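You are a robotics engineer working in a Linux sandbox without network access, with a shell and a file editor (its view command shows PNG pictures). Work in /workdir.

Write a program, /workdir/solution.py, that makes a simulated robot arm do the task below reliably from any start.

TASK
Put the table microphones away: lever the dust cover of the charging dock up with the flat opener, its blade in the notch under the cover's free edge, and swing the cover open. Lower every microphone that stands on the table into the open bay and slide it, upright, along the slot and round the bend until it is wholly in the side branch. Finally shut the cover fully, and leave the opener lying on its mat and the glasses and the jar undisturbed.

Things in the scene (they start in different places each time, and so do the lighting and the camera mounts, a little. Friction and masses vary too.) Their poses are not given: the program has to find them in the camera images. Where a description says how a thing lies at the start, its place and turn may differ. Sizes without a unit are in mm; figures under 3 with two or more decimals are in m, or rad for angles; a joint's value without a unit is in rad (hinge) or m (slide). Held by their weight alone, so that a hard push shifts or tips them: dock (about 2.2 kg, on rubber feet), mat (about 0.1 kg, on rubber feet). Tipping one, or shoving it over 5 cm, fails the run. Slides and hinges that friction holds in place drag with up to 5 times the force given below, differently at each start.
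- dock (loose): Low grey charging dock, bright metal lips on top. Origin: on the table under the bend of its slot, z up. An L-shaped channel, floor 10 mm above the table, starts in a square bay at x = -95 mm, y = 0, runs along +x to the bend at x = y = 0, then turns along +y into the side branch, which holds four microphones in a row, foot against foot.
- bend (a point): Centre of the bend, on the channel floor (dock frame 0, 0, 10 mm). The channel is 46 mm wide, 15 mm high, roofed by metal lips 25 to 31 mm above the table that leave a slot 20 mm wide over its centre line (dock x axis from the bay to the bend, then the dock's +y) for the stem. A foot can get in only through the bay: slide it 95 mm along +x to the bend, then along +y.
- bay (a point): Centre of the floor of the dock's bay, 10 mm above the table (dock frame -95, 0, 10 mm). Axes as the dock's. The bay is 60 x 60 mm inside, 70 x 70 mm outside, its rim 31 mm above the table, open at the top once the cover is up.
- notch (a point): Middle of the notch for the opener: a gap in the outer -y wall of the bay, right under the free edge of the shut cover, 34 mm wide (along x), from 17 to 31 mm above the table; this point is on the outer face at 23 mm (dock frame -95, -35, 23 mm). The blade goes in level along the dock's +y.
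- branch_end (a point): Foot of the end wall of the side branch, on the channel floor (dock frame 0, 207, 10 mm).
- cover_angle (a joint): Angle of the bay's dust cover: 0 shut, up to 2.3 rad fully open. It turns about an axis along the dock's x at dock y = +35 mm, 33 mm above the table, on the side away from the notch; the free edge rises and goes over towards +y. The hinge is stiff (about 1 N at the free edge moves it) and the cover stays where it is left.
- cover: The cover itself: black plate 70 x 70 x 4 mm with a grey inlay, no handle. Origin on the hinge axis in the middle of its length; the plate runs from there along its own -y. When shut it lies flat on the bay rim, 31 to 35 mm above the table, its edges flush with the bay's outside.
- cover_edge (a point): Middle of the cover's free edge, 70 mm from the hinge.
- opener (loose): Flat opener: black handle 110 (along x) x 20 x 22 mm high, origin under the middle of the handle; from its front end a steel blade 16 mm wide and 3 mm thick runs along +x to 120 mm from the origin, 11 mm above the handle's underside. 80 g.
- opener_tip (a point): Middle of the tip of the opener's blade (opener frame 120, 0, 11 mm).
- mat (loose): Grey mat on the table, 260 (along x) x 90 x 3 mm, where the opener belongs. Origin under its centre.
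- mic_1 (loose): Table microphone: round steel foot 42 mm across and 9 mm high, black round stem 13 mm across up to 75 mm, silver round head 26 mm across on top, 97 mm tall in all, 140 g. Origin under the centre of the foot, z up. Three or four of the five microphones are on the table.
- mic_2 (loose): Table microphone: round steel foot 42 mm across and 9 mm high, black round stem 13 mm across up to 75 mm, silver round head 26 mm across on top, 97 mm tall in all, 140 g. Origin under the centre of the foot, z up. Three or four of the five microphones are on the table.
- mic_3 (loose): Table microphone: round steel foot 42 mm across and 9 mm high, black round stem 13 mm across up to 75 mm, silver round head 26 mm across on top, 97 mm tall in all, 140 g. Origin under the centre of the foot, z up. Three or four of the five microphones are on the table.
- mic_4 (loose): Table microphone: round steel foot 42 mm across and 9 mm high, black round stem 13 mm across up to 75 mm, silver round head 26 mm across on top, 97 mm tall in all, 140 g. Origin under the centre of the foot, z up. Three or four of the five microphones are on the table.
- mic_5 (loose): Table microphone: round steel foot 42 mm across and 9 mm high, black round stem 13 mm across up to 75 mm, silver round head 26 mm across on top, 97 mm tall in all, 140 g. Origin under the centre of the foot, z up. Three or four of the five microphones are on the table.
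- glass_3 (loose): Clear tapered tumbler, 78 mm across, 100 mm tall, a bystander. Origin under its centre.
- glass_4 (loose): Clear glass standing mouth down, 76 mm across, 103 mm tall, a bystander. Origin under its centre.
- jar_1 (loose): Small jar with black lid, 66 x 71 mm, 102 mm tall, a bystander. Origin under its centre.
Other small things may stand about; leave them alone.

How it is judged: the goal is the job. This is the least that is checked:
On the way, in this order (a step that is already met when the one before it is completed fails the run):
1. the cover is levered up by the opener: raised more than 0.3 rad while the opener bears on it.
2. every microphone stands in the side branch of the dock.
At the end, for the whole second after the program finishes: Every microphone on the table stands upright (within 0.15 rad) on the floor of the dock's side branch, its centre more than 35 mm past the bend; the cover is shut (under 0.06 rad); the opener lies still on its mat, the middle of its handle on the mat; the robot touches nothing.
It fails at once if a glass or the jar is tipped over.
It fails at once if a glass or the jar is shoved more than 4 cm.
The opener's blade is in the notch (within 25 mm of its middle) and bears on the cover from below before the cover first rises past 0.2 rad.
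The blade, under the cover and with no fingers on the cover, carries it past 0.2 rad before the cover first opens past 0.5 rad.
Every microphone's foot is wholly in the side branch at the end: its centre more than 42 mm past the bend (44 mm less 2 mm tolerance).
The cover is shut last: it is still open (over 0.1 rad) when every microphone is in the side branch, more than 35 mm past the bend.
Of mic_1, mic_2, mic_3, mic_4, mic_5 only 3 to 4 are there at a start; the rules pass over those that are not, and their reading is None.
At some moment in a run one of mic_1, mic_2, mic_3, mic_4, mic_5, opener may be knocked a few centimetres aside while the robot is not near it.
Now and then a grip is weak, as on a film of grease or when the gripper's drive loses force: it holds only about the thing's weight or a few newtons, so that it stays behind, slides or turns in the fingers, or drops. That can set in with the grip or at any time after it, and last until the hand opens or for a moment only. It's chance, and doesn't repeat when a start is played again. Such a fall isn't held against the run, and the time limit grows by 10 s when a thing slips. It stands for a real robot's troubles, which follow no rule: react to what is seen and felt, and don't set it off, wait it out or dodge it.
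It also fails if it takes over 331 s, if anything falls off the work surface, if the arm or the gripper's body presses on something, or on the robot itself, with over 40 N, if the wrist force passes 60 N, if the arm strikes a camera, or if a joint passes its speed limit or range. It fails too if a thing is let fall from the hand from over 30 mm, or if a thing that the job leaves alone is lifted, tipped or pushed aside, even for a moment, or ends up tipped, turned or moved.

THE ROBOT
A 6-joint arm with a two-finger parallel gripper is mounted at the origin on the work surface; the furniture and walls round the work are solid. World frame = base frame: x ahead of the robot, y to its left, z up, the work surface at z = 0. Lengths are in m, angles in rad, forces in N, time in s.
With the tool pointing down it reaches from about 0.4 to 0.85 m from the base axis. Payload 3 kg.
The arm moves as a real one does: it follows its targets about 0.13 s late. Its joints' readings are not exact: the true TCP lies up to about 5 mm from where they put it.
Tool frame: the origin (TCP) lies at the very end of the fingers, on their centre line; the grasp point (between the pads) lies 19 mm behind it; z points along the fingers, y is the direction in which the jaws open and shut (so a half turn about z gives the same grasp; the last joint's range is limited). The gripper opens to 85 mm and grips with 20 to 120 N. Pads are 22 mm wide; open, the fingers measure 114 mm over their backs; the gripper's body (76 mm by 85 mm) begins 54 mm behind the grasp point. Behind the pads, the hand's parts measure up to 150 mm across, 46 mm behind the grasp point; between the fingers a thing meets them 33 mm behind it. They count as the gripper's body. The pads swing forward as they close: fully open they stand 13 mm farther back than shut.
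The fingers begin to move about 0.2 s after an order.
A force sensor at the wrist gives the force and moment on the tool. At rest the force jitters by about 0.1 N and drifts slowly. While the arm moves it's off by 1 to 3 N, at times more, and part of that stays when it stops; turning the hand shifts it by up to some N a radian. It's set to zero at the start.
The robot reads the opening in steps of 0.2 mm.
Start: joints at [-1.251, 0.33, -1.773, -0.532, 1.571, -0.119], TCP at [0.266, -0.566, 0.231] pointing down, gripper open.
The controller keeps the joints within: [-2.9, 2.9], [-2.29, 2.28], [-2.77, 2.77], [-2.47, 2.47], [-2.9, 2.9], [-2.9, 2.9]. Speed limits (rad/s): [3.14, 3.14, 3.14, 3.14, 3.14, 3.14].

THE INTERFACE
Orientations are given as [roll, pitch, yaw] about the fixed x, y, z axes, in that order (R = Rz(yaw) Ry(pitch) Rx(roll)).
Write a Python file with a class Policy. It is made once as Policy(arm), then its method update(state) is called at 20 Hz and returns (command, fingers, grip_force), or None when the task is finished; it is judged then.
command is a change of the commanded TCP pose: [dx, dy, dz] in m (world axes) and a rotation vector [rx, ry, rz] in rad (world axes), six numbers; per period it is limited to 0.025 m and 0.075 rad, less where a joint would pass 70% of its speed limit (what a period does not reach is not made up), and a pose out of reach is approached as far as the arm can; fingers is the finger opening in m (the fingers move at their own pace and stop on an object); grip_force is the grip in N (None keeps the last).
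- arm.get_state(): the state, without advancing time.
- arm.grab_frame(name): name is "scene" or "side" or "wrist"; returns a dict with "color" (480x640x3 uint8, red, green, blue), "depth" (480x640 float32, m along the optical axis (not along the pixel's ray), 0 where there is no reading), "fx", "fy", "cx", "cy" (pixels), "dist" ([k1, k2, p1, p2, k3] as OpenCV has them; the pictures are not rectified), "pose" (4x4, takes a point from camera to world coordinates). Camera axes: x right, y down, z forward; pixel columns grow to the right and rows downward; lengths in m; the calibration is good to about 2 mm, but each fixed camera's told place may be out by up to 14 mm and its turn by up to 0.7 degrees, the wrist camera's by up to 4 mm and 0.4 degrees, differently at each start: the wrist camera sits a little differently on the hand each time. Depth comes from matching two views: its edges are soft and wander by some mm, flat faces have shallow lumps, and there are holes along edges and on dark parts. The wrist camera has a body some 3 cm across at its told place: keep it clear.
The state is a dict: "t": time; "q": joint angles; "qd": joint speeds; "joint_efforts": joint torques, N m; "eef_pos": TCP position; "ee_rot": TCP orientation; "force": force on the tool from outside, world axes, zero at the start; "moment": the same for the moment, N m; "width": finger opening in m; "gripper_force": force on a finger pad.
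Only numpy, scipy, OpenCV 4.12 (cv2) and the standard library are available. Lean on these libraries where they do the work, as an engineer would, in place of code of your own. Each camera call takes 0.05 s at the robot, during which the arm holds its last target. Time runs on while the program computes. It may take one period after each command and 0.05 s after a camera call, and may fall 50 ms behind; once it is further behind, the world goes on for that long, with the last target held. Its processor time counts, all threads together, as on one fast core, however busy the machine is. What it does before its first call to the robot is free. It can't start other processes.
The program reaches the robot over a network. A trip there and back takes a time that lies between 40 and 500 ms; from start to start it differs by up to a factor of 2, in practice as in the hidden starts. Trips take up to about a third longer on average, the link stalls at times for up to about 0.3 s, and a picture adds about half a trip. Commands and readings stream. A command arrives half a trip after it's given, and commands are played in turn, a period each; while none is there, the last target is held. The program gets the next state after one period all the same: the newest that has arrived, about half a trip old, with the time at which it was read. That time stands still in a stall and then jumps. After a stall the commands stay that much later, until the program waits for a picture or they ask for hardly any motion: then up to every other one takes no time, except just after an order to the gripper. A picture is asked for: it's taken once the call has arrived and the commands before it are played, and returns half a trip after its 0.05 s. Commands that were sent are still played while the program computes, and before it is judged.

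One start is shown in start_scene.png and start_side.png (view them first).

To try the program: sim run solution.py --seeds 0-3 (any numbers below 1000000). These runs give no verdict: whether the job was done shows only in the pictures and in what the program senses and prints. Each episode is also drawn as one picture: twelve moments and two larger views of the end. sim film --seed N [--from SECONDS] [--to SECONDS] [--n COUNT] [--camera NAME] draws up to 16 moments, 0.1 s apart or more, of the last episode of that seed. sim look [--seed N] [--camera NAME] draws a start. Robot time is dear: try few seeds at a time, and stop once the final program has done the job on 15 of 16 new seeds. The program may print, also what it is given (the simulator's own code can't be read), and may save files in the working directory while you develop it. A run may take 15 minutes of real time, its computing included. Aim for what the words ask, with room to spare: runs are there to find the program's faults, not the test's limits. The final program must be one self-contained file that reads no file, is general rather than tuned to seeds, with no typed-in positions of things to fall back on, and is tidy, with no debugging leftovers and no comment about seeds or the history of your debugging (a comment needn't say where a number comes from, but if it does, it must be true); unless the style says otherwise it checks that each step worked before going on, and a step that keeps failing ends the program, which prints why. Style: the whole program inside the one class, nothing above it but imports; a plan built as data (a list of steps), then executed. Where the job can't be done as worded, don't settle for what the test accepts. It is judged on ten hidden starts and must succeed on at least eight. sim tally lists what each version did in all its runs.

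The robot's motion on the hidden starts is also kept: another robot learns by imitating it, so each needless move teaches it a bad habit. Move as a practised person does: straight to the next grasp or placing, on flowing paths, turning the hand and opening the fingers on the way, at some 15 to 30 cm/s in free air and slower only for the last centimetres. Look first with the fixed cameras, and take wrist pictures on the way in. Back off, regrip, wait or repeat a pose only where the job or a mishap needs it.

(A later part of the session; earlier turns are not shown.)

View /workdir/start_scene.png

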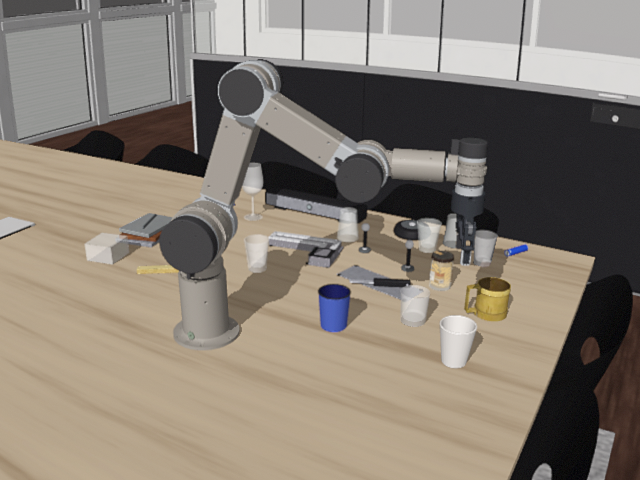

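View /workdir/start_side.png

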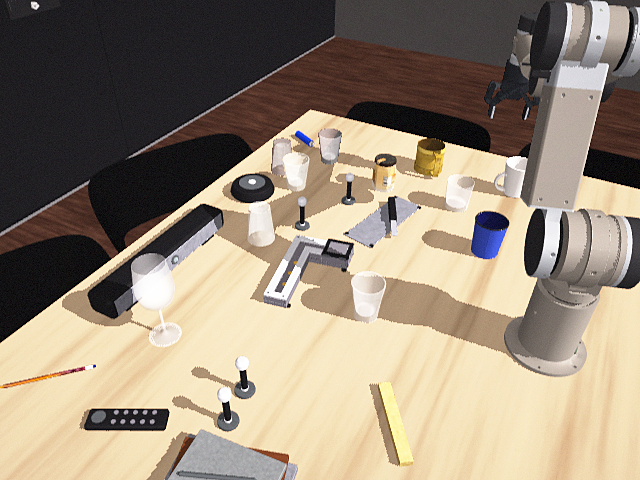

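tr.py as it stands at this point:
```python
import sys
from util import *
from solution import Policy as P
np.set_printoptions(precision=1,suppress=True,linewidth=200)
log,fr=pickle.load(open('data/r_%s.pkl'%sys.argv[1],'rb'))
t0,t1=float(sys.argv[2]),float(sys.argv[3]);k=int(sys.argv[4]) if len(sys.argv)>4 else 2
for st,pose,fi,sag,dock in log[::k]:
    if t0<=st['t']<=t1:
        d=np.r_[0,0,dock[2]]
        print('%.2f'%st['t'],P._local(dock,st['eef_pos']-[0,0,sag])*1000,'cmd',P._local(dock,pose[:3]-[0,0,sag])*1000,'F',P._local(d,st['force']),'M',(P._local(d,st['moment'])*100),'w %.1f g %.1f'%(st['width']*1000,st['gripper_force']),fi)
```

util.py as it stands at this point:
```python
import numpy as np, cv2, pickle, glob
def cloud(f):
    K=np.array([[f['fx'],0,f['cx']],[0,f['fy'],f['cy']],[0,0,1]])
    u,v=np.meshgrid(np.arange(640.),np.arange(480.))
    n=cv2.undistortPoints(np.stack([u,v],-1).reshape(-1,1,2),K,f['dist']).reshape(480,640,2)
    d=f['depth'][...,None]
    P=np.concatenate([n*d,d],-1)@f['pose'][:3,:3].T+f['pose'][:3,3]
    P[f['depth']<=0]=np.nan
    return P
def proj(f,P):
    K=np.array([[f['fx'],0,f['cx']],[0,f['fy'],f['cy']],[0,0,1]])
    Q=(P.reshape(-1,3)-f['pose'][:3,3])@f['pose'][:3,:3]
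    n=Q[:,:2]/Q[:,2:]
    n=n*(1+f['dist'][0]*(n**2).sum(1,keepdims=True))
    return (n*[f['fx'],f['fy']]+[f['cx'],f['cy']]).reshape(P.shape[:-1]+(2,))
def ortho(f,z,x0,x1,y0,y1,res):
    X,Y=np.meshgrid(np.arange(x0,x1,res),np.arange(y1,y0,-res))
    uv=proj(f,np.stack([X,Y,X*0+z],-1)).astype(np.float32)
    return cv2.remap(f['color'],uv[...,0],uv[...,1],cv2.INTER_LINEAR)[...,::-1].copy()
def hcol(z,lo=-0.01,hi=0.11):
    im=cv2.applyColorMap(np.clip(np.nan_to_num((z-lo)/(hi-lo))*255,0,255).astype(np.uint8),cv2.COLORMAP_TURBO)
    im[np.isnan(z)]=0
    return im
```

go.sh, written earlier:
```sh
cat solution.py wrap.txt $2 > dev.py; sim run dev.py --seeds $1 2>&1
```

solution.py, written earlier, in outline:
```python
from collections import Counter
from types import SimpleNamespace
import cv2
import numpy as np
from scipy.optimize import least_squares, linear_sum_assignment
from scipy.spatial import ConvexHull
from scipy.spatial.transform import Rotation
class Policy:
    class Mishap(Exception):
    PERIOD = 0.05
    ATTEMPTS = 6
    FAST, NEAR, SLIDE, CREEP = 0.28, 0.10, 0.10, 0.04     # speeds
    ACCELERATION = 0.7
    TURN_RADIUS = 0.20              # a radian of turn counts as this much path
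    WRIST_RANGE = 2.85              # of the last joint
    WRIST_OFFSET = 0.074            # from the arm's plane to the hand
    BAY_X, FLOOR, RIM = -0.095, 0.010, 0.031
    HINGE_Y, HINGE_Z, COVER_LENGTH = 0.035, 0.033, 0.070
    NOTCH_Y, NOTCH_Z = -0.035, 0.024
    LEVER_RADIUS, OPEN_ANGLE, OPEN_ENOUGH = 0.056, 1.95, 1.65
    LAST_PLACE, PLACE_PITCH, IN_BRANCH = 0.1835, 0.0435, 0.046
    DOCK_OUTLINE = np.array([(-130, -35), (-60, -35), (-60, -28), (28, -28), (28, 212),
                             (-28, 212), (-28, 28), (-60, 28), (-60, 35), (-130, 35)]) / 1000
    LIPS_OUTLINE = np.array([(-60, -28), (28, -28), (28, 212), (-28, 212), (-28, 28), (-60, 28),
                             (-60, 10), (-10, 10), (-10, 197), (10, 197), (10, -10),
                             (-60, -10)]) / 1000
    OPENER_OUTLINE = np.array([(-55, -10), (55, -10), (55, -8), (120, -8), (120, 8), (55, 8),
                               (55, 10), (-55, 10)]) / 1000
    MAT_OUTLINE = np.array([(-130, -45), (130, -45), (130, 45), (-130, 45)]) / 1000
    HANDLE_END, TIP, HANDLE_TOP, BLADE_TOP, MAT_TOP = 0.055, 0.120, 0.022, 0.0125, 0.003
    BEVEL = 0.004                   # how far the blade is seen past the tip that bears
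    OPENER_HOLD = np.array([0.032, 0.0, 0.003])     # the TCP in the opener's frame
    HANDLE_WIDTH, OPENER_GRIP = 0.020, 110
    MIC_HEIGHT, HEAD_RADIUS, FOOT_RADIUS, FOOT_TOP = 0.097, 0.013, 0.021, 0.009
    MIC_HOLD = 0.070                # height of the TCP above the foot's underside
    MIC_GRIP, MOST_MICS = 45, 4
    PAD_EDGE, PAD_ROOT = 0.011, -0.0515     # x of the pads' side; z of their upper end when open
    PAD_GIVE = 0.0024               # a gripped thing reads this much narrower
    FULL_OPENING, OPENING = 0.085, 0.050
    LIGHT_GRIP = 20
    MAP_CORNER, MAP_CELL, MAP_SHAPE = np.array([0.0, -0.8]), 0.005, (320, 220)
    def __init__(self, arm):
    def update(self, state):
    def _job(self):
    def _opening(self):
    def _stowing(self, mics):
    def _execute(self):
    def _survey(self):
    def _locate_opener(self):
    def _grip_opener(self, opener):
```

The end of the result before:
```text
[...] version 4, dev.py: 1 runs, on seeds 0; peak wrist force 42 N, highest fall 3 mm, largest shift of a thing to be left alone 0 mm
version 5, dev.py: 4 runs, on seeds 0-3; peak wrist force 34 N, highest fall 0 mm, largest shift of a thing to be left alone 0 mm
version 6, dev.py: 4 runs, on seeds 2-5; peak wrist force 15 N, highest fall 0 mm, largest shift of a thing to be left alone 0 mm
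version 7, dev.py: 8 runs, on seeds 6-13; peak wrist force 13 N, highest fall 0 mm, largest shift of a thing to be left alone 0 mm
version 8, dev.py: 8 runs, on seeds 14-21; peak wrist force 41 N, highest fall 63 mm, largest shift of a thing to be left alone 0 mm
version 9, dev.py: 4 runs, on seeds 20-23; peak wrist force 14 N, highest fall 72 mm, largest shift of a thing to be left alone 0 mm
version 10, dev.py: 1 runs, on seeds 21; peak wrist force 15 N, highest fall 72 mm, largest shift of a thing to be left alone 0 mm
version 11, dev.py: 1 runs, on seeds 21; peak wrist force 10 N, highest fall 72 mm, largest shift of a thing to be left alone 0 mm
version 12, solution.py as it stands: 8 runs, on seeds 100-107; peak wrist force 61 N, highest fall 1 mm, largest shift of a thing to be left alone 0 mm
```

```bash
cd /workdir && sed -n 310,356p solution.py; echo ......; sed -n 918,990p solution.py
```

View /workdir/pics/film_65_102.png

```text
        point = self._apply(spot, self.OPENER_HOLD)
        yaw = self._reachable(self._along(self._flat(spot)[2], self.pose[3]), point)
        yield from self._travel([*point[:2], 0.13, yaw, 0], guard=self._keep_hold)
        self._measure_blade(self._look())
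        tilt = np.arcsin(self.hold[2, 0])
        end = [-self.HANDLE_END, 0, 0] if tilt < 0 else [self.TIP, 0, self.BLADE_TOP - 0.003]
        hand = np.linalg.inv(self.hold)[:3, 3]
        path = []
        for share in np.linspace(1, 0, 6):
            pivot = self._apply(spot, np.multiply(end, [1, 1, 1 - share]))
            x, y, z = self._apply(self._frame(pivot, yaw, share * tilt, end), hand)
            path.append((np.array([x, y, max(z, point[2]), yaw, 0]), self.CREEP))
        path.insert(0, (path[0][0] + [0, 0, 0.012, 0, 0], self.FAST))
        self.grip = self.LIGHT_GRIP
        yield from self._move(path, guard=self._keep_hold)

    def _on_mat(self, opener):
        """Whether the handle of an opener at this flat pose lies well inside the mat."""
        along, across = np.abs(self._local(self.mat, opener[:2]))
        return along < 0.08 and across < 0.027

    def _check_opener(self):
        """Looks with the fixed cameras whether the opener still lies on its mat."""
        yield from self._wait(1)
        for name in ("scene", "side"):
            handle = self._spot_handle(self._look(name))
            if handle is not None:
                if self._on_mat(handle):
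                    return None
                self.opener = np.r_[handle[:2], self._along(handle[2], self.opener[2])]
                break
        return [("put the opener back on its mat", self._return_opener),
                ("take the hand away", self._rise)]

    def _rise(self):
        here = self._here()
        yield from self._move([(np.r_[here[:2], max(here[2], 0.09), here[3], 0], self.FAST)])

    # ------------------------------------------------- steps: the microphones

    def _stow(self, mic):
        """Brings one microphone from wherever it stands to its place in the branch."""
        if self.cover < self.OPEN_ENOUGH:
            self.plan[:0] = self._opening()
            raise self.Mishap("the cover has to be opened again")
        if not (yield from self._locate_mic(mic)):
            if not mic.seen and len(self.mics) == self.MOST_MICS:
......
                      & (np.abs(inner - self.RIM) < 0.004) & (outer < self.RIM - 0.004)
                      & np.isfinite(blue).all(axis=1) & (fall.max(axis=1) > 0.08 * blue[:, 0]))
            if usable.sum() < 15:
                return
            weights = np.maximum(fall - 0.6 * fall.max(axis=1, keepdims=True), 0)[usable]
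            found = weights @ offsets[2:-2] / weights.sum(axis=1)
            edges = self._place(self.dock, points[usable] + found[:, None] * normals[usable])

            def misfit(pose):
                across = ((self._local(pose, edges) - points[usable]) * normals[usable]).sum(axis=1)
                return np.r_[across, (pose - start) * [0.1, 0.1, 0.02]] * 1000

            self.dock = least_squares(misfit, self.dock, loss="soft_l1", f_scale=0.4,
                                      x_scale=[1, 1, 10]).x

    def _on_cover(self, angle, radius, out):
        """Dock y and z of the point `radius` from the hinge and `out` above the cover's middle."""
        return (self.HINGE_Y - radius * np.cos(angle) + out * np.sin(angle),
                self.HINGE_Z + radius * np.sin(angle) + out * np.cos(angle))

    def _measure_cover(self, view):
        """Updates the cover's angle from the strips along its sides; False if they are hidden."""
        x, y, z = self._local(self.dock, self._between(view, 0.033, 0.11, view.smooth)).T
        y, z = self.HINGE_Y - y, z - self.HINGE_Z
        radius = np.hypot(y, z)
        strips = (np.abs(np.abs(x - self.BAY_X) - 0.029) < 0.004) & (np.abs(radius - 0.051) < 0.021)
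        if strips.sum() < 30:
            return False
        angles = np.arctan2(z, y)[strips]
        eye = self._local(self.dock, view.camera[:3, 3])
        facing = np.sign(np.arctan2(eye[2] - self.HINGE_Z, self.HINGE_Y - eye[1]) - np.median(angles))
        self.cover = np.median(angles - facing * 0.002 / radius[strips])
        return True

    def _in_channel(self, top):
        """Whether a head at `top` belongs to a microphone that stands in the dock."""
        x, y, z = self._local(self.dock, top)
        first_leg = -0.115 < x < 0.01 and abs(y) < 0.02
        return (first_leg or (abs(x) < 0.015 and 0 < y < 0.2)) and abs(z - 0.107) < 0.006

    def _over_dock(self, points, margin):
        x, y = self._local(self.dock, points[..., :2]).T
        return (((np.abs(x + 0.051) < 0.079 + margin) & (np.abs(y) < 0.035 + margin))
                | ((np.abs(x) < 0.028 + margin) & (np.abs(y - 0.092) < 0.120 + margin)))

    def _clusters(self, points, cell):
        """Splits points into groups that touch when seen from above."""
        if not len(points):
            return []
        cells = ((points[:, :2] - points[:, :2].min(axis=0)) / cell).astype(int)
        grid = np.zeros(cells.max(axis=0) + 1, np.uint8)
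        grid[tuple(cells.T)] = 1
        count, labels = cv2.connectedComponents(grid)
        labels = labels[tuple(cells.T)]
        return [points[labels == label] for label in range(1, count)]

    def _spot_mics(self, view):
        """Tops of the microphones that a fixed camera sees: small, free heads on dark stems."""
        points = self._between(view, 0.068, 0.16)
        points = points[(np.abs(np.hypot(*points[:, :2].T) - 0.62) < 0.3) & (points[:, 0] > 0.1)]
        groups = [group for floor in (0.068, 0.078) for group in
                  sorted(self._clusters(points[points[:, 2] > floor], 0.006), key=len, reverse=True)]
        eye, grey, up = view.camera[:3, 3], view.colour.mean(axis=2), np.array([0, 0, 1])
        tops = []
        for group in groups:
            sight = np.median(group, axis=0) - eye
            side = np.cross(up, sight) / np.linalg.norm(sight[:2])
            head = eye + sight * (0.086 - eye[2]) / sight[2]
            if (len(group) < 8 or not 0.078 < group[:, 2].max() < 0.112
                    or np.ptp(group @ side) > 0.036 or np.ptp(group @ np.cross(side, up)) > 0.06
                    or any(np.linalg.norm(top[:2] - head[:2]) < 0.04 for top in tops)):
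                continue
            around = head + np.array([[0.024 * side, -0.024 * side, 0.03 * up]])
```

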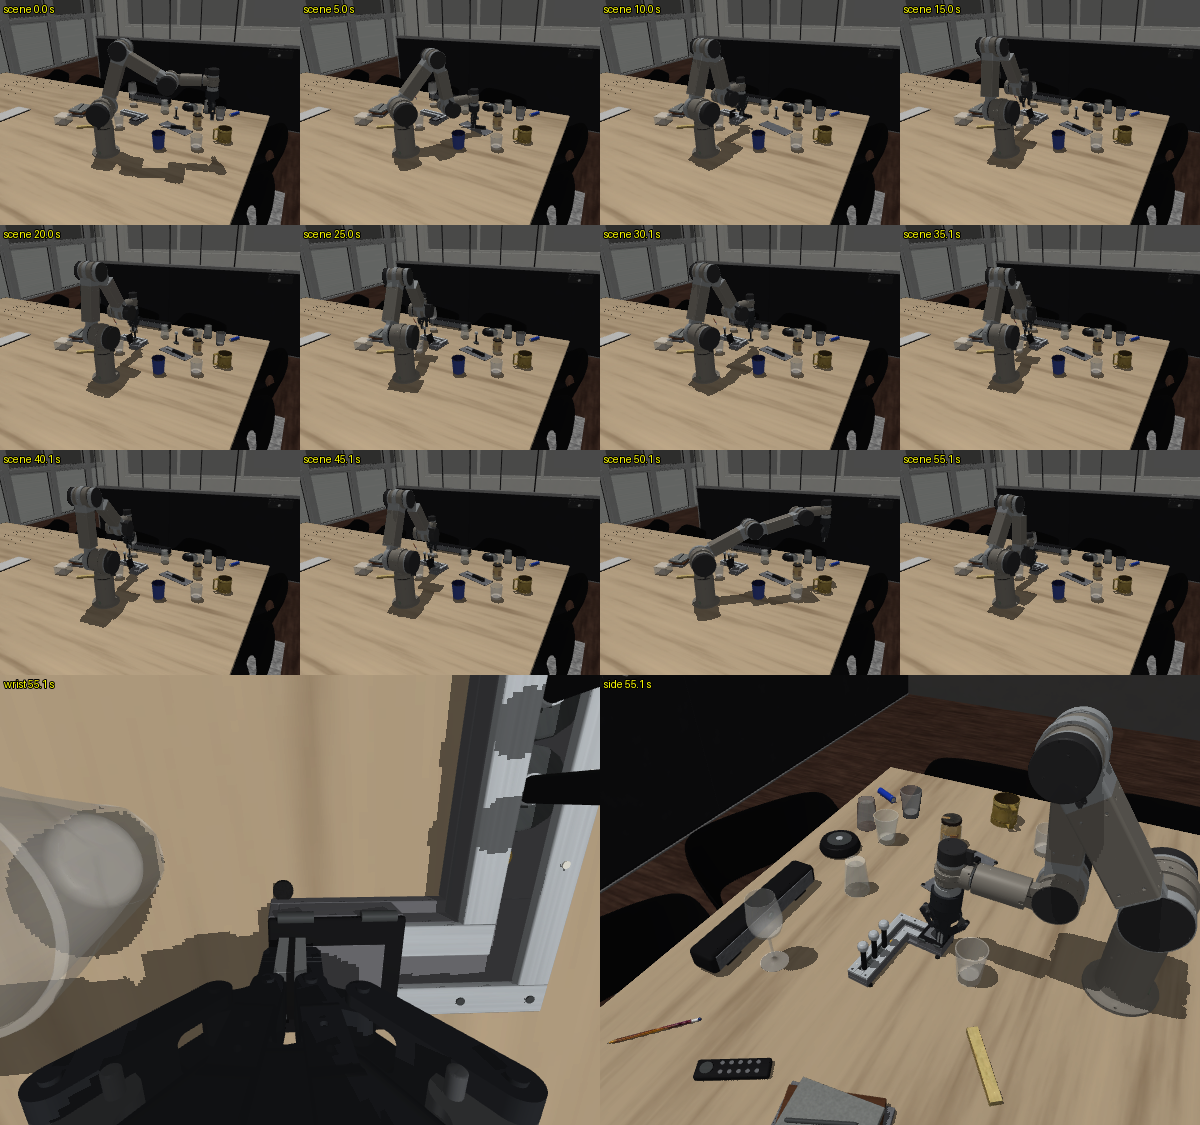

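```bash
cd /workdir && bash go.sh 102,100,104,107 || true
```

```text
seed 102: stopped at 58.08 s: the force at the wrist passed 60 N (58.08 s, 0.07 s of it while the program computed)
  peaks (forces smoothed over 0.04 s; joint_speed as a share of its limit): {'wrist_N': 61.05, 'joint_speed': 0.69}
  printed:
       handle [-0.0292 -0.0083]
      0.0 s  done: survey the table
       dock d [-1.2  4.1 26.2]
       hold [-0.0332  0.      0.0031] 0.002 True
       cover True 1.948
       hold [-0.0358  0.      0.0032] -0.0 True
     10.3 s  done: lever the cover open
     12.6 s  done: lay the opener on its mat
       mic 1 moved [0.0288 0.0298 0.0001]
     18.1 s  could not stow microphone 1: it slipped out of the fingers
     27.2 s  done: stow microphone 1
     37.5 s  done: stow microphone 3
     47.3 s  done: stow microphone 2
    Microphone 4 was a false sighting.
     51.9 s  done: stow microphone 4
     52.3 s  done: look for microphones left over
       row [[0.0, 183.0, 107.0], [0.0, 99.0, 107.0], [0.0, 140.0, 107.0]]
seed 100: ran (61.55 s, 0.08 s of it while the program computed)
  peaks (forces smoothed over 0.04 s; joint_speed as a share of its limit): {'wrist_N': 15.42, 'joint_speed': 0.38}
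  printed:
       handle [-0.0354 -0.0108]
      0.0 s  done: survey the table
       dock d [-3.9  0.4  7.9]
       hold [-0.0313  0.      0.0033] 0.0 True
       dock d [-1.3  0.2  6.8]
       cover True 1.951
       hold [-0.0345  0.      0.0034] -0.003 True
     10.4 s  done: lever the cover open
     12.4 s  done: lay the opener on its mat
     22.7 s  done: stow microphone 3
     32.8 s  done: stow microphone 2
     43.3 s  done: stow microphone 1
     43.6 s  done: look for microphones left over
    Microphone 4 was a false sighting.
     47.7 s  done: stow microphone 4
       row [[-0.0, 98.0, 107.0], [0.0, 139.0, 107.0], [0.0, 183.0, 108.0]]
       cover True 0.007
     53.9 s  done: shut the cover
       handle [-0.0086 -0.0352]
     54.2 s  done: look whether the opener is still on its mat
       cover False 0.007
     59.1 s  done: put the opener back on its mat
     60.1 s  done: take the hand away
    The job is done.
    /workdir/data/r_3051.pkl
seed 104: ran (62.33 s, 0.13 s of it while the program computed)
  peaks (forces smoothed over 0.04 s; joint_speed as a share of its limit): {'wrist_N': 11.76, 'joint_speed': 0.33}
  printed:
       handle [-0.0354  0.0063]
      0.0 s  done: survey the table
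      5.8 s  could not lever the cover open: it slipped out of the fingers
       dock d [ 4.2 -8.5 16.6]
       hold [-0.032   0.      0.0031] 0.002 True
       cover True 1.942
       hold [-0.0348  0.      0.0033] -0.001 True
     13.5 s  done: lever the cover open
     15.7 s  done: lay the opener on its mat
     25.7 s  done: stow microphone 4
     36.3 s  done: stow microphone 1
       mic 2 moved [ 0.0463 -0.0138 -0.    ]
     46.2 s  done: stow microphone 2
     55.9 s  done: stow microphone 3
     56.2 s  done: look for microphones left over
       row [[-0.0, 138.0, 107.0], [0.0, 97.0, 107.0], [-0.0, 55.0, 107.0], [-0.0, 182.0, 107.0]]
       cover True 0.006
     60.4 s  done: shut the cover
       handle [-0.0221 -0.0039]
     60.7 s  done: look whether the opener is still on its mat
    The job is done.
    /workdir/data/r_3050.pkl
seed 107: ran (67.88 s, 0.12 s of it while the program computed)
  peaks (forces smoothed over 0.04 s; joint_speed as a share of its limit): {'wrist_N': 13.33, 'joint_speed': 0.33}
  printed:
       handle [-0.0505  0.0063]
      0.0 s  done: survey the table
       dock d [ -2.9 -13.   -7.9]
       hold [-0.0334  0.      0.0022] 0.0 True
       cover True 1.95
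       hold [-0.0359  0.      0.0023] -0.002 True
     10.6 s  done: lever the cover open
     12.6 s  done: lay the opener on its mat
     22.4 s  done: stow microphone 4
     31.7 s  could not stow microphone 3: met a force of 17 N
       mic 3 moved [-0.0036  0.027   0.0006]
     36.0 s  done: stow microphone 3
     46.7 s  could not stow microphone 2: met a force of 14 N
       mic 2 moved [-0.0025  0.0224  0.0005]
     50.5 s  done: stow microphone 2
     61.1 s  done: stow microphone 1
     61.6 s  done: look for microphones left over
       row [[1.0, 54.0, 107.0], [-1.0, 96.0, 108.0], [0.0, 140.0, 108.0], [1.0, 183.0, 108.0]]
       cover True 0.009
     65.9 s  done: shut the cover
       handle [-0.0262 -0.0029]
     66.2 s  done: look whether the opener is still on its mat
    The job is done.
    /workdir/data/r_3057.pkl
seed 100 drawn, picture: /workdir/pics/film_69_100.png
seed 102 drawn, picture: /workdir/pics/film_69_102.png
seed 104 drawn, picture: /workdir/pics/film_69_104.png
seed 107 drawn, picture: /workdir/pics/film_69_107.png
4 run
```

```bash
cd /workdir && cat probe0.py off.py; python3 tr.py 3057 28.5 32.5 2; python3 tr.py 3057 44 47 2
```

```text
import numpy as np, pickle, time, os
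class Policy:
    def __init__(s, arm):
        d={'state':arm.get_state()}
        for n in ['side','wrist','scene']: d[n]=arm.grab_frame(n)
        fn='/workdir/data/s0_x_%d.pkl'%os.getpid(); print(fn)
        pickle.dump(d,open(fn,'wb'))
    def update(s,st): return None
from util import *
import time, importlib, solution
from solution import Policy
np.set_printoptions(precision=4,suppress=True,linewidth=200)
class Arm:
    def grab_frame(s,n): return s.f[n]
def mk(d):
    a=Arm();a.f=dict(d);p=Policy(a);p.state=d['state'];p.pose=np.r_[p.state['eef_pos'],p.state['ee_rot'][2],0];return p
def fin(g):
    try:
        while 1: next(g)
    except StopIteration as e: return e.value
if __name__=='__main__':
  ims=[]
  for fn in sorted(glob.glob('data/s0_*')):
    p=mk(pickle.load(open(fn,'rb')));t=time.process_time()
    fin(p._survey());t=time.process_time()-t
    spot=p._place(p.dock,[0,.1835,.107])
    print(fn[-8:-4],round(t,2),p.dock,p.mat,len(p.mics),[round(float(p._free_yaw(m,m.top)-p.dock[2]-np.pi/2),2) for m in p.mics],round(p._free_yaw(p.mics[0],spot)-p.dock[2]-np.pi/2,2))
    ims.append(hcol(p._height_map(0.0),0,.2)[50:270,30:200][::-1])
  cv2.imwrite('a.png',cv2.resize(np.vstack([np.hstack(ims[i:i+8]) for i in (0,8,16)]),None,fx=1.4,fy=1.4))
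  for fn in ['data/p1_1076.pkl','data/p1_1077.pkl']:
    log,fr=pickle.load(open(fn,'rb'))
    p=mk({'state':log[0][0],'side':fr[0],'wrist':fr[1]});fin(p._survey());print(p.dock,p.mat,[m.top for m in p.mics])
    for i in range(2,12):
        p.arm.f['wrist']=fr[i];t=time.process_time();v=p._look()
        if i<4: p._refine_mat(v);o=p._find_opener(v);print(p.mat,o[:3,3],o[:3,0],p.debug)
        elif i<10: p._refine_dock(v,i==4);print(i,v.tool[:3,3],p.dock,p.debug,p.sag,p._cover_angle(v))
        else: print(p._find_heads(v))
        print('   t',round(time.process_time()-t,3))
28.68 [-95.9  -0.6 124.4] cmd [-96.4  -0.  115.3] F [-1.   2.7 -1.3] M [-4.3 -0.9  4.9] w 23.9 g 44.2 0.0
28.77 [-96.2  -0.5 124. ] cmd [-95.8   0.1 105.5] F [-0.9  2.4 -1.1] M [-3.7 -1.6  4.3] w 23.9 g 44.2 0.0
28.88 [-96.2  -0.5 122.3] cmd [-95.2   0.2  95.6] F [-1.   2.6 -0.2] M [-4.9 -1.4  4.6] w 23.9 g 44.2 0.0
28.96 [-96.   -0.6 117.8] cmd [-94.2   0.3  87.8] F [-0.7  2.7 -0.9] M [-4.5 -1.   4.7] w 23.9 g 44.2 0.0
29.07 [-95.7  -0.7 108.4] cmd [-89.8   0.3  83.9] F [-0.8  2.8 -1.9] M [-4.9 -1.   5.3] w 23.9 g 44.2 0.0
29.18 [-95.2  -0.8  98.1] cmd [-83.9   0.3  83.4] F [-1.   2.5 -2.2] M [-3.8 -0.9  4.6] w 23.9 g 44.2 0.0
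29.27 [-94.5  -1.   90.8] cmd [-78.    0.3  83.4] F [-0.5  2.5 -1.5] M [-4.7 -3.1  5.1] w 23.9 g 44.2 0.0
29.37 [-94.8  -0.9  83.5] cmd [-72.1   0.3  83.4] F [-2.2  2.8 -2.9] M [-0.7  9.3  4.6] w 23.9 g 44.2 0.0
29.48 [-87.8  -2.6  83. ] cmd [-66.2   0.3  83.4] F [-1.4  1.9 -1.4] M [-8.7  0.1  4.2] w 23.9 g 44.2 0.0
29.57 [-80.1  -2.6  84.8] cmd [-60.3   0.3  83.4] F [-0.1  2.5 -1.6] M [-6.3 -4.9  5.1] w 23.9 g 44.2 0.0
29.68 [-73.7  -1.6  84.3] cmd [-54.3   0.3  83.4] F [-1.6  2.6 -1.5] M [-4.5 -1.3  4.7] w 23.9 g 44.2 0.0
29.77 [-68.1  -0.9  84.3] cmd [-45.6   0.3  83.4] F [-1.3  2.4 -1.1] M [-3.8 -1.4  4.2] w 23.9 g 44.2 0.0
29.87 [-62.1  -0.5  84.2] cmd [-35.7   0.3  83.4] F [-1.   3.2 -1. ] M [-4.3 -1.8  4.6] w 23.9 g 44.2 0.0
29.97 [-56.   -0.2  84.1] cmd [-25.8   0.3  83.4] F [-1.   2.4 -1.1] M [-3.8  2.2  4.1] w 23.9 g 44.2 0.0
30.07 [-47.3  -0.1  84.1] cmd [-16.    0.3  83.4] F [-0.5  2.7 -1.6] M [-4.4 -0.2  4.7] w 23.9 g 44.2 0.0
30.18 [-37.9  -0.   84.1] cmd [-6.7  0.4 83.4] F [-1.2  3.1 -1.3] M [-4.5 -1.   5.3] w 23.9 g 44.2 0.0
30.27 [-28.9   0.   84.1] cmd [-1.1  2.8 83.4] F [-1.8  2.6 -2.1] M [-4.  -0.9  4.8] w 23.9 g 44.2 0.0
30.38 [-18.3   0.   84.1] cmd [ 0.5  8.7 83.4] F [-1.   2.  -1.1] M [-4.5 -1.7  3.9] w 23.9 g 44.2 0.0
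30.47 [-10.    0.2  84. ] cmd [ 0.5 17.8 83.4] F [-0.2  2.6 -1.2] M [-6.4 -4.7  5.1] w 23.9 g 44.2 0.0
30.57 [-3.4  2.  84. ] cmd [ 0.5 27.7 83.4] F [-0.7  2.1 -1. ] M [-7.4 -5.7  4.3] w 23.9 g 44.2 0.0
30.67 [-0.4  6.9 84. ] cmd [ 0.5 37.5 83.4] F [-0.8  2.5 -1.6] M [-7.6 -3.6  4.6] w 23.9 g 44.2 0.0
30.77 [ 0.5 14.7 83.9] cmd [ 0.5 47.4 83.4] F [-1.3  2.2 -1.5] M [-6.2 -1.9  4.4] w 23.9 g 44.2 0.0
30.87 [ 1.3 24.2 84. ] cmd [ 0.5 57.2 83.4] F [-1.6  2.1 -1.3] M [-4.6 -1.6  4. ] w 23.9 g 44.2 0.0
30.97 [ 1.9 33.9 84. ] cmd [ 0.5 67.1 83.4] F [-1.3  2.5 -0.5] M [-4.4 -1.   5.3] w 23.9 g 44.2 0.0
31.07 [ 2.3 44.5 83.9] cmd [ 0.5 77.  83.4] F [-0.6  1.8 -0.5] M [-5.7 -8.8  4.4] w 23.9 g 44.2 0.0
31.18 [ 1.  54.6 82.5] cmd [ 0.5 86.8 83.4] F [-1.4  3.  -1. ] M [-4.4 -0.9  5. ] w 23.9 g 44.2 0.0
31.27 [ 0.2 63.7 81.8] cmd [ 0.5 96.7 83.4] F [-1.7  2.5  2.2] M [-13.5  -1.7   4.5] w 23.9 g 44.5 0.0
31.38 [ 0.6 73.8 82.2] cmd [ 0.5 96.7 83.4] F [-1.9  3.1 -2.9] M [-4.4  7.1  4.6] w 23.9 g 44.2 0.05
31.47 [ 0.5 83.1 82.3] cmd [ 0.5 96.7 83.4] F [-1.   2.1 -2. ] M [-22.3  -1.    4.4] w 23.9 g 44.2 0.05
31.56 [ 0.2 91.8 82.3] cmd [ 0.5 96.7 83.4] F [-0.9  4.3 -1.4] M [5.1 0.  4.5] w 23.9 g 44.2 0.05
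31.67 [ 0.3 95.8 83.1] cmd [ 0.5 96.7 84.6] F [-0.9  2.7 -1.1] M [-2.7 -1.1  4.6] w 23.9 g 44.2 0.05
31.77 [ 0.5 96.3 83.6] cmd [ 0.5 96.7 90.8] F [-1.   2.4 -0.1] M [-3.3 -0.5  3.9] w 37.1 g 0.0 0.05
31.88 [ 0.5 96.3 83.8] cmd [  0.5  96.7 103.6] F [-1.   2.3 -0.3] M [-3.8 -0.9  4. ] w 49.7 g 0.0 0.05
31.98 [ 1.1 96.2 85.8] cmd [  0.5  94.7 115.2] F [-1.4  2.3 -0.4] M [-4.8 -0.2  4.2] w 50.0 g 0.0 0.05
32.07 [ 1.  96.2 90.6] cmd [  0.5  89.1 124.9] F [-0.4  2.6 -0.3] M [-4.1 -1.6  5.7] w 50.0 g 0.0 0.05
32.17 [-1.7 96.5 98.4] cmd [  0.5  80.4 132.1] F [-0.6  2.1 -0.2] M [-3.6 -1.2  4.5] w 50.0 g 0.0 0.05
32.27 [ -2.5  96.5 109.1] cmd [  0.6  68.2 138.9] F [-0.8  2.6  0.1] M [-4.6 -2.2  4.3] w 50.0 g 0.0 0.05
32.38 [ -2.3  94.3 120.2] cmd [  0.6  56.8 145.4] F [-1.4  4.2  0.1] M [ 0.8 -0.8  5. ] w 50.0 g 0.0 0.05
32.48 [ -1.3  85.8 129. ] cmd [  0.6  51.4 148.4] F [-1.3  3.1  0.2] M [-1.6 -1.6  5.6] w 50.0 g 0.0 0.05
44.07 [-95.7  -0.6 113.1] cmd [-92.4   0.4  85.3] F [-1.2  2.5 -1.5] M [-3.8 -1.4  4.4] w 23.7 g 44.2 0.0
44.17 [-95.4  -0.7 104.1] cmd [-86.7   0.4  83.6] F [-1.6  2.6 -0.8] M [-5.  -1.6  5. ] w 23.7 g 44.2 0.0
44.26 [-95.   -0.8  95.7] cmd [-80.8   0.4  83.6] F [-1.   2.5 -1.7] M [-4.4 -0.2  4.7] w 23.7 g 44.2 0.0
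44.38 [-94.9  -0.9  86.4] cmd [-74.8   0.4  83.6] F [-0.7  2.4 -0.9] M [-5.6 -4.   6.1] w 23.7 g 44.2 0.0
44.48 [-91.8  -1.7  82.5] cmd [-68.9   0.4  83.6] F [-1.7  1.4 -2. ] M [-10.8   4.5   5. ] w 23.7 g 44.2 0.0
44.57 [-83.7  -2.4  84.3] cmd [-62.9   0.4  83.6] F [-1.1  2.7 -0.8] M [-4.3 -1.5  5.3] w 23.7 g 44.2 0.0
44.67 [-76.9  -1.8  84.7] cmd [-57.    0.4  83.6] F [-1.   2.7 -1.7] M [-3.2 -0.7  4. ] w 23.7 g 44.2 0.0
44.77 [-70.4  -0.9  84.5] cmd [-49.8   0.4  83.6] F [-0.8  2.4 -1.7] M [-4.  -0.6  5.3] w 23.7 g 44.2 0.0
44.87 [-64.8  -0.4  84.4] cmd [-39.9   0.4  83.6] F [-0.7  2.1 -0.8] M [-3.6 -1.3  5. ] w 23.7 g 44.2 0.0
44.98 [-58.3  -0.1  84.3] cmd [-29.9   0.4  83.6] F [-1.   2.4 -1.5] M [-3.2  0.6  4.4] w 23.7 g 44.2 0.0
45.07 [-51.8   0.1  84.3] cmd [-20.    0.4  83.6] F [-1.1  2.6 -0.5] M [-4.3  1.1  4.8] w 23.7 g 44.2 0.0
45.17 [-42.7   0.1  84.3] cmd [-10.1   0.4  83.6] F [-1.3  2.4 -1.1] M [-3.6 -0.3  4.2] w 23.7 g 44.2 0.0
45.27 [-33.    0.2  84.3] cmd [-3.1  1.4 83.6] F [-0.7  1.9 -1.1] M [-4.2 -1.5  4.3] w 23.7 g 44.2 0.0
45.37 [-23.2   0.2  84.3] cmd [ 0.1  6.5 83.6] F [-1.4  2.7 -1.5] M [-4.8 -0.5  4.7] w 23.7 g 44.2 0.0
45.48 [-12.7   0.2  84.3] cmd [ 0.3 14.3 83.6] F [-1.1  2.8 -1.6] M [-5.2 -3.   4.3] w 23.7 g 44.2 0.0
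45.58 [-5.2  1.3 84.3] cmd [ 0.3 24.2 83.6] F [-0.8  2.2 -1.3] M [-8.1 -4.7  4.3] w 23.7 g 44.2 0.0
45.66 [-1.6  4.5 84.2] cmd [ 0.3 34.1 83.6] F [-1.   2.1 -0.9] M [-6.6 -4.3  3.8] w 23.7 g 44.2 0.0
45.77 [ 0.  11.8 84.2] cmd [ 0.3 44.  83.6] F [-1.1  2.5 -1.2] M [-6.9  0.5  4.6] w 23.7 g 44.2 0.0
45.88 [ 0.9 21.6 84.2] cmd [ 0.3 53.9 83.6] F [-0.7  2.1 -1.5] M [-4.5 -1.7  4.5] w 23.7 g 44.2 0.0
45.98 [ 1.6 31.3 84.2] cmd [ 0.3 63.8 83.6] F [-1.3  2.4 -1.6] M [-4.5 -1.5  4.7] w 23.7 g 44.2 0.0
46.08 [ 2.1 41.2 84.2] cmd [ 0.3 73.7 83.6] F [-1.1  2.2 -1.4] M [-4.  -1.6  3.6] w 23.7 g 44.2 0.0
46.17 [ 1.3 50.4 83.3] cmd [ 0.3 83.4 83.4] F [-1.3  2.2 -1.5] M [-3.9 -1.5  4.7] w 23.7 g 44.2 0.0
46.27 [ 0.2 61.3 82.2] cmd [ 0.3 89.7 82.8] F [-1.1  1.9 -0.6] M [-4.  -1.1  5.1] w 23.7 g 44.2 0.0
46.37 [ 0.4 69.8 82.5] cmd [ 0.3 92.7 82.5] F [-1.6 -1.4 11.5] M [-84.8  20.4   5.5] w 23.7 g 45.2 0.05
46.47 [ 0.3 79.5 82.4] cmd [ 0.3 92.7 82.5] F [-0.8  2.5 -0.8] M [-14.1  -4.5   4.3] w 23.7 g 44.2 0.05
46.58 [ 0.1 87.6 82.4] cmd [ 0.3 92.7 82.5] F [-0.1  3.  -1.2] M [-8.9 -7.   4.7] w 23.7 g 44.2 0.05
46.67 [-0.  91.2 82.6] cmd [ 0.3 92.7 82.5] F [-1.2  2.7 -1.2] M [-1.7 -1.5  4.6] w 23.7 g 44.2 0.05
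46.77 [ 0.1 92.1 82.8] cmd [ 0.3 92.7 85.9] F [-1.1  2.5  0.3] M [-4.5 -1.5  4.9] w 29.6 g 0.0 0.05
46.88 [ 0.2 92.1 82.8] cmd [ 0.3 92.7 96.2] F [-1.3  2.4  0.1] M [-4.8 -1.4  4.8] w 44.5 g 0.0 0.05
46.97 [ 0.2 92.1 82.9] cmd [  0.3  92.  109.9] F [-1.   2.5  0.2] M [-4.6 -2.   4.9] w 50.0 g 0.0 0.05
```

```bash
cd /workdir && python3 tr.py 3051 17.8 22.5 2; sim run probe0.py --seeds 102 | head -8
```

```bash
cd /workdir && cat > st.py <<'E'
import sys,os
from util import *
from solution import Policy as P
np.set_printoptions(precision=1,suppress=True,linewidth=200)
fs=sorted(glob.glob('data/r_*.pkl'),key=os.path.getmtime)[-int(sys.argv[1]):]
for fn in fs:
    log,fr=pickle.load(open(fn,'rb'))
    seg=[];print(fn)
    for st,pose,fi,sag,dock in log:
        if dock is None: continue
        p=P._local(dock,st['eef_pos']-[0,0,sag])*1000;c=P._local(dock,pose[:3]-[0,0,sag])*1000
        F=P._local([0,0,dock[2]],st['force'])
        if 22<st['width']*1000<26 and st['gripper_force']>20 and P._over_dock(type('o',(),dict(dock=dock,_local=staticmethod(P._local))),st['eef_pos'],0) and p[2]<125: seg.append(np.r_[st['t'],p,c,F])
        elif seg:
            a=np.array(seg);seg=[]
            if len(a)<20: continue
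            z0=np.median(a[(a[:,4]>-80)&(a[:,4]<-10),6]) if ((a[:,4]>-80)&(a[:,4]<-10)).any() else np.nan
            F=a[:,7:]-np.median(a[:,7:],0);i=np.linalg.norm(F,axis=1).argmax()
            low=a[:,3]<z0+3
            print('  t %.1f zc %.1f  dz range %.1f %.1f  peak'%(a[0,0],z0,(a[low,3]-z0).min(),np.percentile(a[low,3]-z0,90)),F[i],'at',a[i,1:3],'dz %.1f'%(a[i,3]-z0),'n>8:',(np.linalg.norm(F,axis=1)>8).sum())
E
python3 st.py 30 2>&1 | tail -130
```

```text
17.86 [-31.9 -47.8 142.4] cmd [-82.9  -9.1 135.2] F [-0.6  3.  -0.7] M [ 3.  -0.5  1.9] w 23.7 g 44.2 0.0
17.96 [-51.8 -32.8 139.3] cmd [-90.7  -3.2 134. ] F [-0.6  3.1 -0.6] M [4.6 2.4 2.1] w 23.7 g 44.2 0.0
18.06 [-69.1 -19.8 136.6] cmd [-94.3  -0.5 131.7] F [-1.   4.7 -0.6] M [6.  5.  2.3] w 23.7 g 44.2 0.0
18.16 [-82.1 -10.1 134.7] cmd [-95.   -0.  126.5] F [-0.4  3.8 -1.7] M [7.5 5.1 2. ] w 23.7 g 44.2 0.0
18.26 [-90.1  -4.1 133.2] cmd [-95.  -0. 123.] F [-0.6  3.2 -1.5] M [6.5 4.  2.4] w 23.7 g 44.2 0.0
18.36 [-93.3  -1.2 132.4] cmd [-95.  -0. 123.] F [-0.6  2.8 -1.8] M [5.  6.1 1.4] w 23.7 g 44.2 0.0
18.69 [-94.   -0.2 124.6] cmd [-94.5  -0.  119.5] F [-0.1  3.  -1.4] M [3.2 0.9 2.5] w 23.7 g 44.2 0.0
18.79 [-94.1  -0.2 124.1] cmd [-94.7  -0.2 110.2] F [-0.5  3.1 -1.3] M [2.8 1.4 1.8] w 23.7 g 44.2 0.0
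18.89 [-94.2  -0.2 123. ] cmd [-94.9  -0.4 100.3] F [-0.2  2.8 -0.7] M [ 3.2 -0.   1.4] w 23.7 g 44.2 0.0
18.98 [-94.2  -0.2 119.3] cmd [-95.1  -0.5  90.8] F [-0.5  3.4 -0.5] M [2.9 0.2 1.6] w 23.7 g 44.2 0.0
19.09 [-94.4  -0.2 110.6] cmd [-92.9  -0.6  85. ] F [-0.7  2.9 -1.3] M [3.1 0.9 2.5] w 23.7 g 44.2 0.0
19.19 [-94.7  -0.2 101.1] cmd [-87.4  -0.7  83.2] F [-0.2  3.9 -1.2] M [2.8 0.2 1.5] w 23.7 g 44.2 0.0
19.29 [-94.6  -0.2  92.4] cmd [-81.4  -0.7  83.2] F [-0.7  2.7 -1.6] M [3.1 2.2 2.2] w 23.7 g 44.2 0.0
19.38 [-94.6  -0.2  85.7] cmd [-75.4  -0.7  83.2] F [ 0.5  2.9 -1.4] M [ 2.5 -3.5  2. ] w 23.7 g 44.2 0.0
19.49 [-90.7  -0.1  82.3] cmd [-69.5  -0.7  83.2] F [-0.7  2.3 -1.9] M [3.8 3.4 2.1] w 23.7 g 44.2 0.0
19.59 [-81.8   0.1  84.4] cmd [-63.5  -0.7  83.2] F [ 0.6  3.  -1. ] M [ 3.1 -6.   1.6] w 23.7 g 44.2 0.0
19.69 [-75.6   0.3  84.3] cmd [-57.5  -0.7  83.2] F [-0.5  3.4 -1.5] M [3.3 1.6 2.3] w 23.7 g 44.2 0.0
19.79 [-69.5   0.4  84.1] cmd [-50.3  -0.7  83.2] F [-0.4  2.8 -0.9] M [3.  0.7 2. ] w 23.7 g 44.2 0.0
19.89 [-63.5   0.6  84. ] cmd [-40.3  -0.7  83.2] F [-0.3  2.8 -1.3] M [3.2 0.5 1.8] w 23.7 g 44.2 0.0
19.99 [-57.4   0.7  84. ] cmd [-30.4  -0.7  83.2] F [-0.6  2.9 -0.4] M [2.3 1.7 2.2] w 23.7 g 44.2 0.0
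20.09 [-49.6   0.5  83.9] cmd [-20.5  -0.7  83.2] F [-1.1  3.2 -1.4] M [4.2 2.3 1.3] w 23.7 g 44.2 0.0
20.19 [-40.1   0.   83.9] cmd [-10.5  -0.7  83.2] F [-0.8  2.9 -1.5] M [2.2 1.2 2. ] w 23.7 g 44.2 0.0
20.29 [-30.3  -0.1  83.9] cmd [-3.5  0.4 83.2] F [-0.8  3.1 -1.2] M [3.  0.8 1.8] w 23.7 g 44.2 0.0
20.39 [-20.3  -0.1  83.9] cmd [-0.4  5.5 83.2] F [-0.1  2.9 -1.3] M [3.2 1.  1.8] w 23.7 g 44.2 0.0
20.49 [-11.   -0.1  83.9] cmd [-0.3 13.4 83.2] F [-0.   2.9 -1.4] M [ 2.8 -2.   2.3] w 23.7 g 44.2 0.0
20.59 [-4.1  0.1 83.8] cmd [-0.3 23.4 83.2] F [ 0.2  3.2 -1.5] M [ 2.8 -2.6  1.7] w 23.7 g 44.2 0.0
20.69 [-0.5  2.3 83.8] cmd [-0.3 33.3 83.2] F [-0.   2.  -1.2] M [-6.5 -2.8  2.1] w 23.7 g 44.2 0.0
20.79 [ 0.3 10.6 83.8] cmd [-0.3 43.2 83.2] F [-0.1  3.2 -1.6] M [-1.3  0.   1.9] w 23.7 g 44.2 0.0
20.89 [ 0.3 21.2 83.8] cmd [-0.3 53.2 83.2] F [-0.7  3.4 -1.1] M [ 2.6 -0.3  1.7] w 23.7 g 44.2 0.0
20.99 [ 0.2 32.  83.8] cmd [-0.3 63.1 83.2] F [-0.9  3.3 -1.9] M [3.6 0.  2.9] w 23.7 g 44.2 0.0
21.09 [ 0.1 42.5 83.8] cmd [-0.3 73.1 83.2] F [-0.1  2.8 -1.6] M [ 3.5 -0.1  2.2] w 23.7 g 44.2 0.0
21.19 [-0.  52.8 83.8] cmd [-0.3 83.  83.2] F [-0.7  2.4 -1.3] M [3.1 0.7 1.8] w 23.7 g 44.2 0.0
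21.29 [-0.1 62.9 83.8] cmd [-0.3 92.9 83.2] F [-0.4  2.5 -1.4] M [3.2 0.5 1.4] w 23.7 g 44.2 0.0
21.39 [-0.1 72.9 83.8] cmd [ -0.3 102.9  83.2] F [-0.5  3.4 -1.7] M [2.9 0.2 1.6] w 23.7 g 44.2 0.0
21.49 [-0.1 82.8 83.8] cmd [ -0.3 112.8  83.2] F [-0.5  3.5 -1.3] M [2.7 0.3 1.8] w 23.7 g 44.2 0.0
21.59 [-0.1 92.8 83.8] cmd [ -0.3 122.8  83.2] F [-0.4  2.9 -0.8] M [2.9 0.  2. ] w 23.7 g 44.2 0.0
21.69 [ -0.1 102.7  83.8] cmd [ -0.3 132.7  83.2] F [-0.1  2.9 -1.7] M [2.6 0.3 1.8] w 23.7 g 44.2 0.0
21.79 [ -0.1 112.7  83.8] cmd [ -0.3 142.6  83.2] F [-0.3  3.5 -1.3] M [2.5 0.2 2.2] w 23.7 g 44.2 0.0
21.89 [ -0.1 122.6  83.8] cmd [ -0.3 152.6  83.2] F [-0.5  3.2 -1.5] M [2.8 0.6 1.3] w 23.7 g 44.2 0.0
21.99 [ -0.1 132.6  83.8] cmd [ -0.3 162.5  83.2] F [-0.   2.7 -0.6] M [2.6 0.6 2.2] w 23.7 g 44.2 0.0
22.09 [ -0.1 142.5  83.8] cmd [ -0.3 170.7  82.7] F [-0.1  3.  -0.7] M [2.8 0.5 1.1] w 23.7 g 44.2 0.0
22.19 [ -0.1 152.4  83.8] cmd [ -0.3 176.6  82.1] F [-0.4  2.9 -1.5] M [2.7 0.4 1.8] w 23.7 g 44.2 0.0
22.29 [ -0.1 162.3  83.7] cmd [ -0.3 181.7  81.4] F [-0.1  2.9 -1.6] M [5.8 0.5 1.4] w 23.7 g 44.2 0.0
22.39 [ -0.2 170.2  83.3] cmd [ -0.3 182.8  81.2] F [-0.3  3.1 -0.7] M [3.7 0.5 2.2] w 23.7 g 44.2 0.05
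22.49 [ -0.2 176.5  82.6] cmd [ -0.3 182.8  81.2] F [-0.1  3.2 -2. ] M [ 3.8 -0.4  1.9] w 23.7 g 44.2 0.05
seed 102: ran (1.83 s)
  peaks (forces smoothed over 0.04 s; joint_speed as a share of its limit): {'wrist_N': 0.02, 'joint_speed': 0.0}
  printed:
    /workdir/data/s0_x_3183.pkl
1 run
```

```text
data/r_1575.pkl
  t 20.0 zc 83.4  dz range -1.4 0.8  peak [-1.2  0.6 -1. ] at [-94.3   0.1] dz 0.5 n>8: 0
  t 30.4 zc 83.3  dz range -1.6 0.9  peak [ 0.4 -0.8  0.7] at [-96.   -0.2] dz 27.3 n>8: 0
  t 41.6 zc 83.6  dz range -1.4 0.9  peak [-0.7 -0.4 -1. ] at [-94.4   0.1] dz 0.3 n>8: 0
  t 51.9 zc 83.6  dz range -1.4 0.9  peak [-0.9 -0.1 -1.1] at [-94.4   0.5] dz 0.1 n>8: 0
data/r_1836.pkl
  t 18.9 zc 83.4  dz range -1.5 0.8  peak [-1.2  0.7 -1.4] at [-94.7   0. ] dz -0.8 n>8: 0
  t 29.0 zc 83.5  dz range -1.4 0.8  peak [-1.7 -0.7 -1.2] at [-94.8  -0.4] dz 1.5 n>8: 0
  t 39.2 zc 83.4  dz range -1.5 0.9  peak [-1.1  0.2 -0.7] at [-94.   -1.5] dz -0.7 n>8: 0
data/r_1831.pkl
  t 19.1 zc 83.3  dz range -1.4 0.8  peak [-1.4 -0.8 -1. ] at [-95.    0.2] dz 1.3 n>8: 0
  t 29.2 zc 83.8  dz range -1.4 0.8  peak [-1.   0.2 -1.2] at [-95.5  -0.3] dz 0.9 n>8: 0
  t 39.7 zc 83.5  dz range -1.8 0.8  peak [-1.2  0.5 -1. ] at [-95.1   0.1] dz 0.8 n>8: 0
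data/r_1833.pkl
  t 22.0 zc 85.1  dz range -1.5 0.8  peak [-0.9 -0.4 -1.2] at [-94.8  -0.1] dz -0.7 n>8: 0
  t 32.6 zc 83.8  dz range -1.4 0.9  peak [ 0.4 -1.3  0.1] at [0. 2.] dz 0.6 n>8: 0
  t 43.6 zc 83.2  dz range -1.4 0.9  peak [-1.2 -0.5 -1.9] at [-94.6  -0.2] dz -0.2 n>8: 0
data/r_1834.pkl
  t 20.1 zc 83.4  dz range -1.4 0.8  peak [-1.  -0.4 -1.2] at [-93.1   0.2] dz -0.5 n>8: 0
  t 31.2 zc 83.2  dz range -1.8 0.9  peak [-0.5 -0.1 -1.3] at [-93.4   0.1] dz -0.6 n>8: 0
  t 42.0 zc 83.5  dz range -1.4 0.9  peak [-1.7  0.3 -1.1] at [-94.7   0.4] dz 1.6 n>8: 0
  t 52.5 zc 83.6  dz range -1.3 1.0  peak [-1.9  0.2 -1. ] at [-94.4   0.4] dz 1.4 n>8: 0
data/r_2015.pkl
  t 18.5 zc 83.3  dz range -1.4 0.8  peak [-1.7 -0.1 -0.8] at [-94.6  -0.4] dz 1.7 n>8: 0
  t 29.5 zc 83.3  dz range -1.6 0.8  peak [-1.4  0.2 -1.5] at [-95.2  -0.7] dz 1.7 n>8: 0
  t 40.2 zc 83.7  dz range -1.7 0.9  peak [-0.6  0.5 -1. ] at [-94.1  -1. ] dz -0.5 n>8: 0
  t 50.6 zc 85.6  dz range -1.8 0.8  peak [-0.  -1.   3.3] at [-0.8 55.2] dz -1.8 n>8: 0
data/r_2019.pkl
  t 21.5 zc 83.7  dz range -1.3 0.8  peak [-1.1 -0.2 -1.6] at [-93.7  -0.8] dz -0.3 n>8: 0
  t 32.1 zc 83.9  dz range -1.3 0.8  peak [-0.  -0.3  1.9] at [  0.9 138.9] dz -1.3 n>8: 0
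  t 42.6 zc 83.2  dz range -1.6 0.7  peak [ 0.7 -1.6 -0.1] at [0.3 2.4] dz 0.6 n>8: 0
data/r_2020.pkl
  t 20.9 zc 83.3  dz range -1.4 0.8  peak [-1.3  0.  -1.2] at [-92.3  -0.4] dz -0.8 n>8: 0
  t 31.3 zc 83.2  dz range -1.4 0.9  peak [-0.8  0.8 -1.6] at [-94.8  -0.6] dz 1.0 n>8: 0
  t 41.8 zc 83.4  dz range -1.6 0.9  peak [-1.2  0.1 -1.1] at [-94.6  -1. ] dz 0.8 n>8: 0
data/r_2022.pkl
  t 20.2 zc 83.4  dz range -1.5 0.7  peak [-0.8  1.  -1.1] at [-94.4  -0. ] dz 0.8 n>8: 0
  t 33.8 zc 83.4  dz range -1.4 0.8  peak [-1.4  0.1 -1.3] at [-95.3  -1. ] dz 0.4 n>8: 0
  t 44.5 zc 83.5  dz range -1.8 0.8  peak [-0.9 -0.3 -1.5] at [-94.8  -1.1] dz 0.1 n>8: 0
data/r_2060.pkl
  t 18.8 zc 83.4  dz range -1.5 0.8  peak [-1.7  0.1 -1. ] at [-94.6  -0.1] dz -0.6 n>8: 0
  t 29.8 zc 83.5  dz range -1.4 0.8  peak [-1.2 -0.3 -0.7] at [-94.5  -0.1] dz 1.8 n>8: 0
  t 40.7 zc 83.6  dz range -1.5 0.9  peak [-1.3  0.1 -1.1] at [-94.2  -0.2] dz -0.7 n>8: 0
data/r_2063.pkl
  t 20.9 zc 85.6  dz range -1.5 0.7  peak [ 0.1 -0.7  1.9] at [  0.6 185.8] dz -1.5 n>8: 0
  t 31.8 zc 84.2  dz range -1.7 0.8  peak [-0.8 -0.1 -1.3] at [-93.8   0.7] dz -0.8 n>8: 0
  t 43.1 zc 83.7  dz range -1.7 0.8  peak [-1.5  0.6 -1.1] at [-95.4   0.6] dz -0.6 n>8: 0
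data/r_2076.pkl
  t 19.1 zc 83.3  dz range -1.4 0.7  peak [ 1.2 -2.1  0.1] at [0.1 2. ] dz 0.6 n>8: 0
  t 29.1 zc 83.7  dz range -1.5 0.8  peak [-1.2 -0.2 -1.6] at [-93.9  -0.6] dz -0.8 n>8: 0
  t 39.3 zc 83.6  dz range -1.4 0.8  peak [-1.  -0.1 -1.6] at [-94.4  -1.6] dz -0.7 n>8: 0
  t 49.6 zc 83.3  dz range -1.4 0.8  peak [-0.8 -0.5 -1.3] at [-95.2   0.3] dz 0.0 n>8: 0
data/r_2086.pkl
  t 18.4 zc 83.3  dz range -1.0 0.7  peak [-1.3 -0.2 -1.1] at [-95.1  -0.3] dz 1.2 n>8: 0
  t 30.2 zc 83.4  dz range -1.4 0.8  peak [-1.6 -0.2 -1.3] at [-95.7  -0. ] dz 1.3 n>8: 0
  t 40.1 zc 83.5  dz range -1.4 0.8  peak [-1.   0.1 -1.3] at [-94.8   0. ] dz 0.9 n>8: 0
  t 50.5 zc 83.4  dz range -1.4 0.8  peak [-1.5  0.1 -1.7] at [-93.4  -0.1] dz -1.1 n>8: 0
data/r_2240.pkl
data/r_2242.pkl
data/r_2244.pkl
data/r_2241.pkl
  t 20.2 zc 83.6  dz range -1.1 0.9  peak [1.4 0.  1. ] at [-82.1  -1.9] dz 1.1 n>8: 0
Traceback (most recent call last):
  File "/workdir/st.py", line 20, in <module>
    print('  t %.1f zc %.1f  dz range %.1f %.1f  peak'%(a[0,0],z0,(a[low,3]-z0).min(),np.percentile(a[low,3]-z0,90)),F[i],'at',a[i,1:3],'dz %.1f'%(a[i,3]-z0),'n>8:',(np.linalg.norm(F,axis=1)>8).sum())
                                                                  ~~~~~~~~~~~~~~~~~^^
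ValueError: zero-size array to reduction operation minimum which has no identity
```

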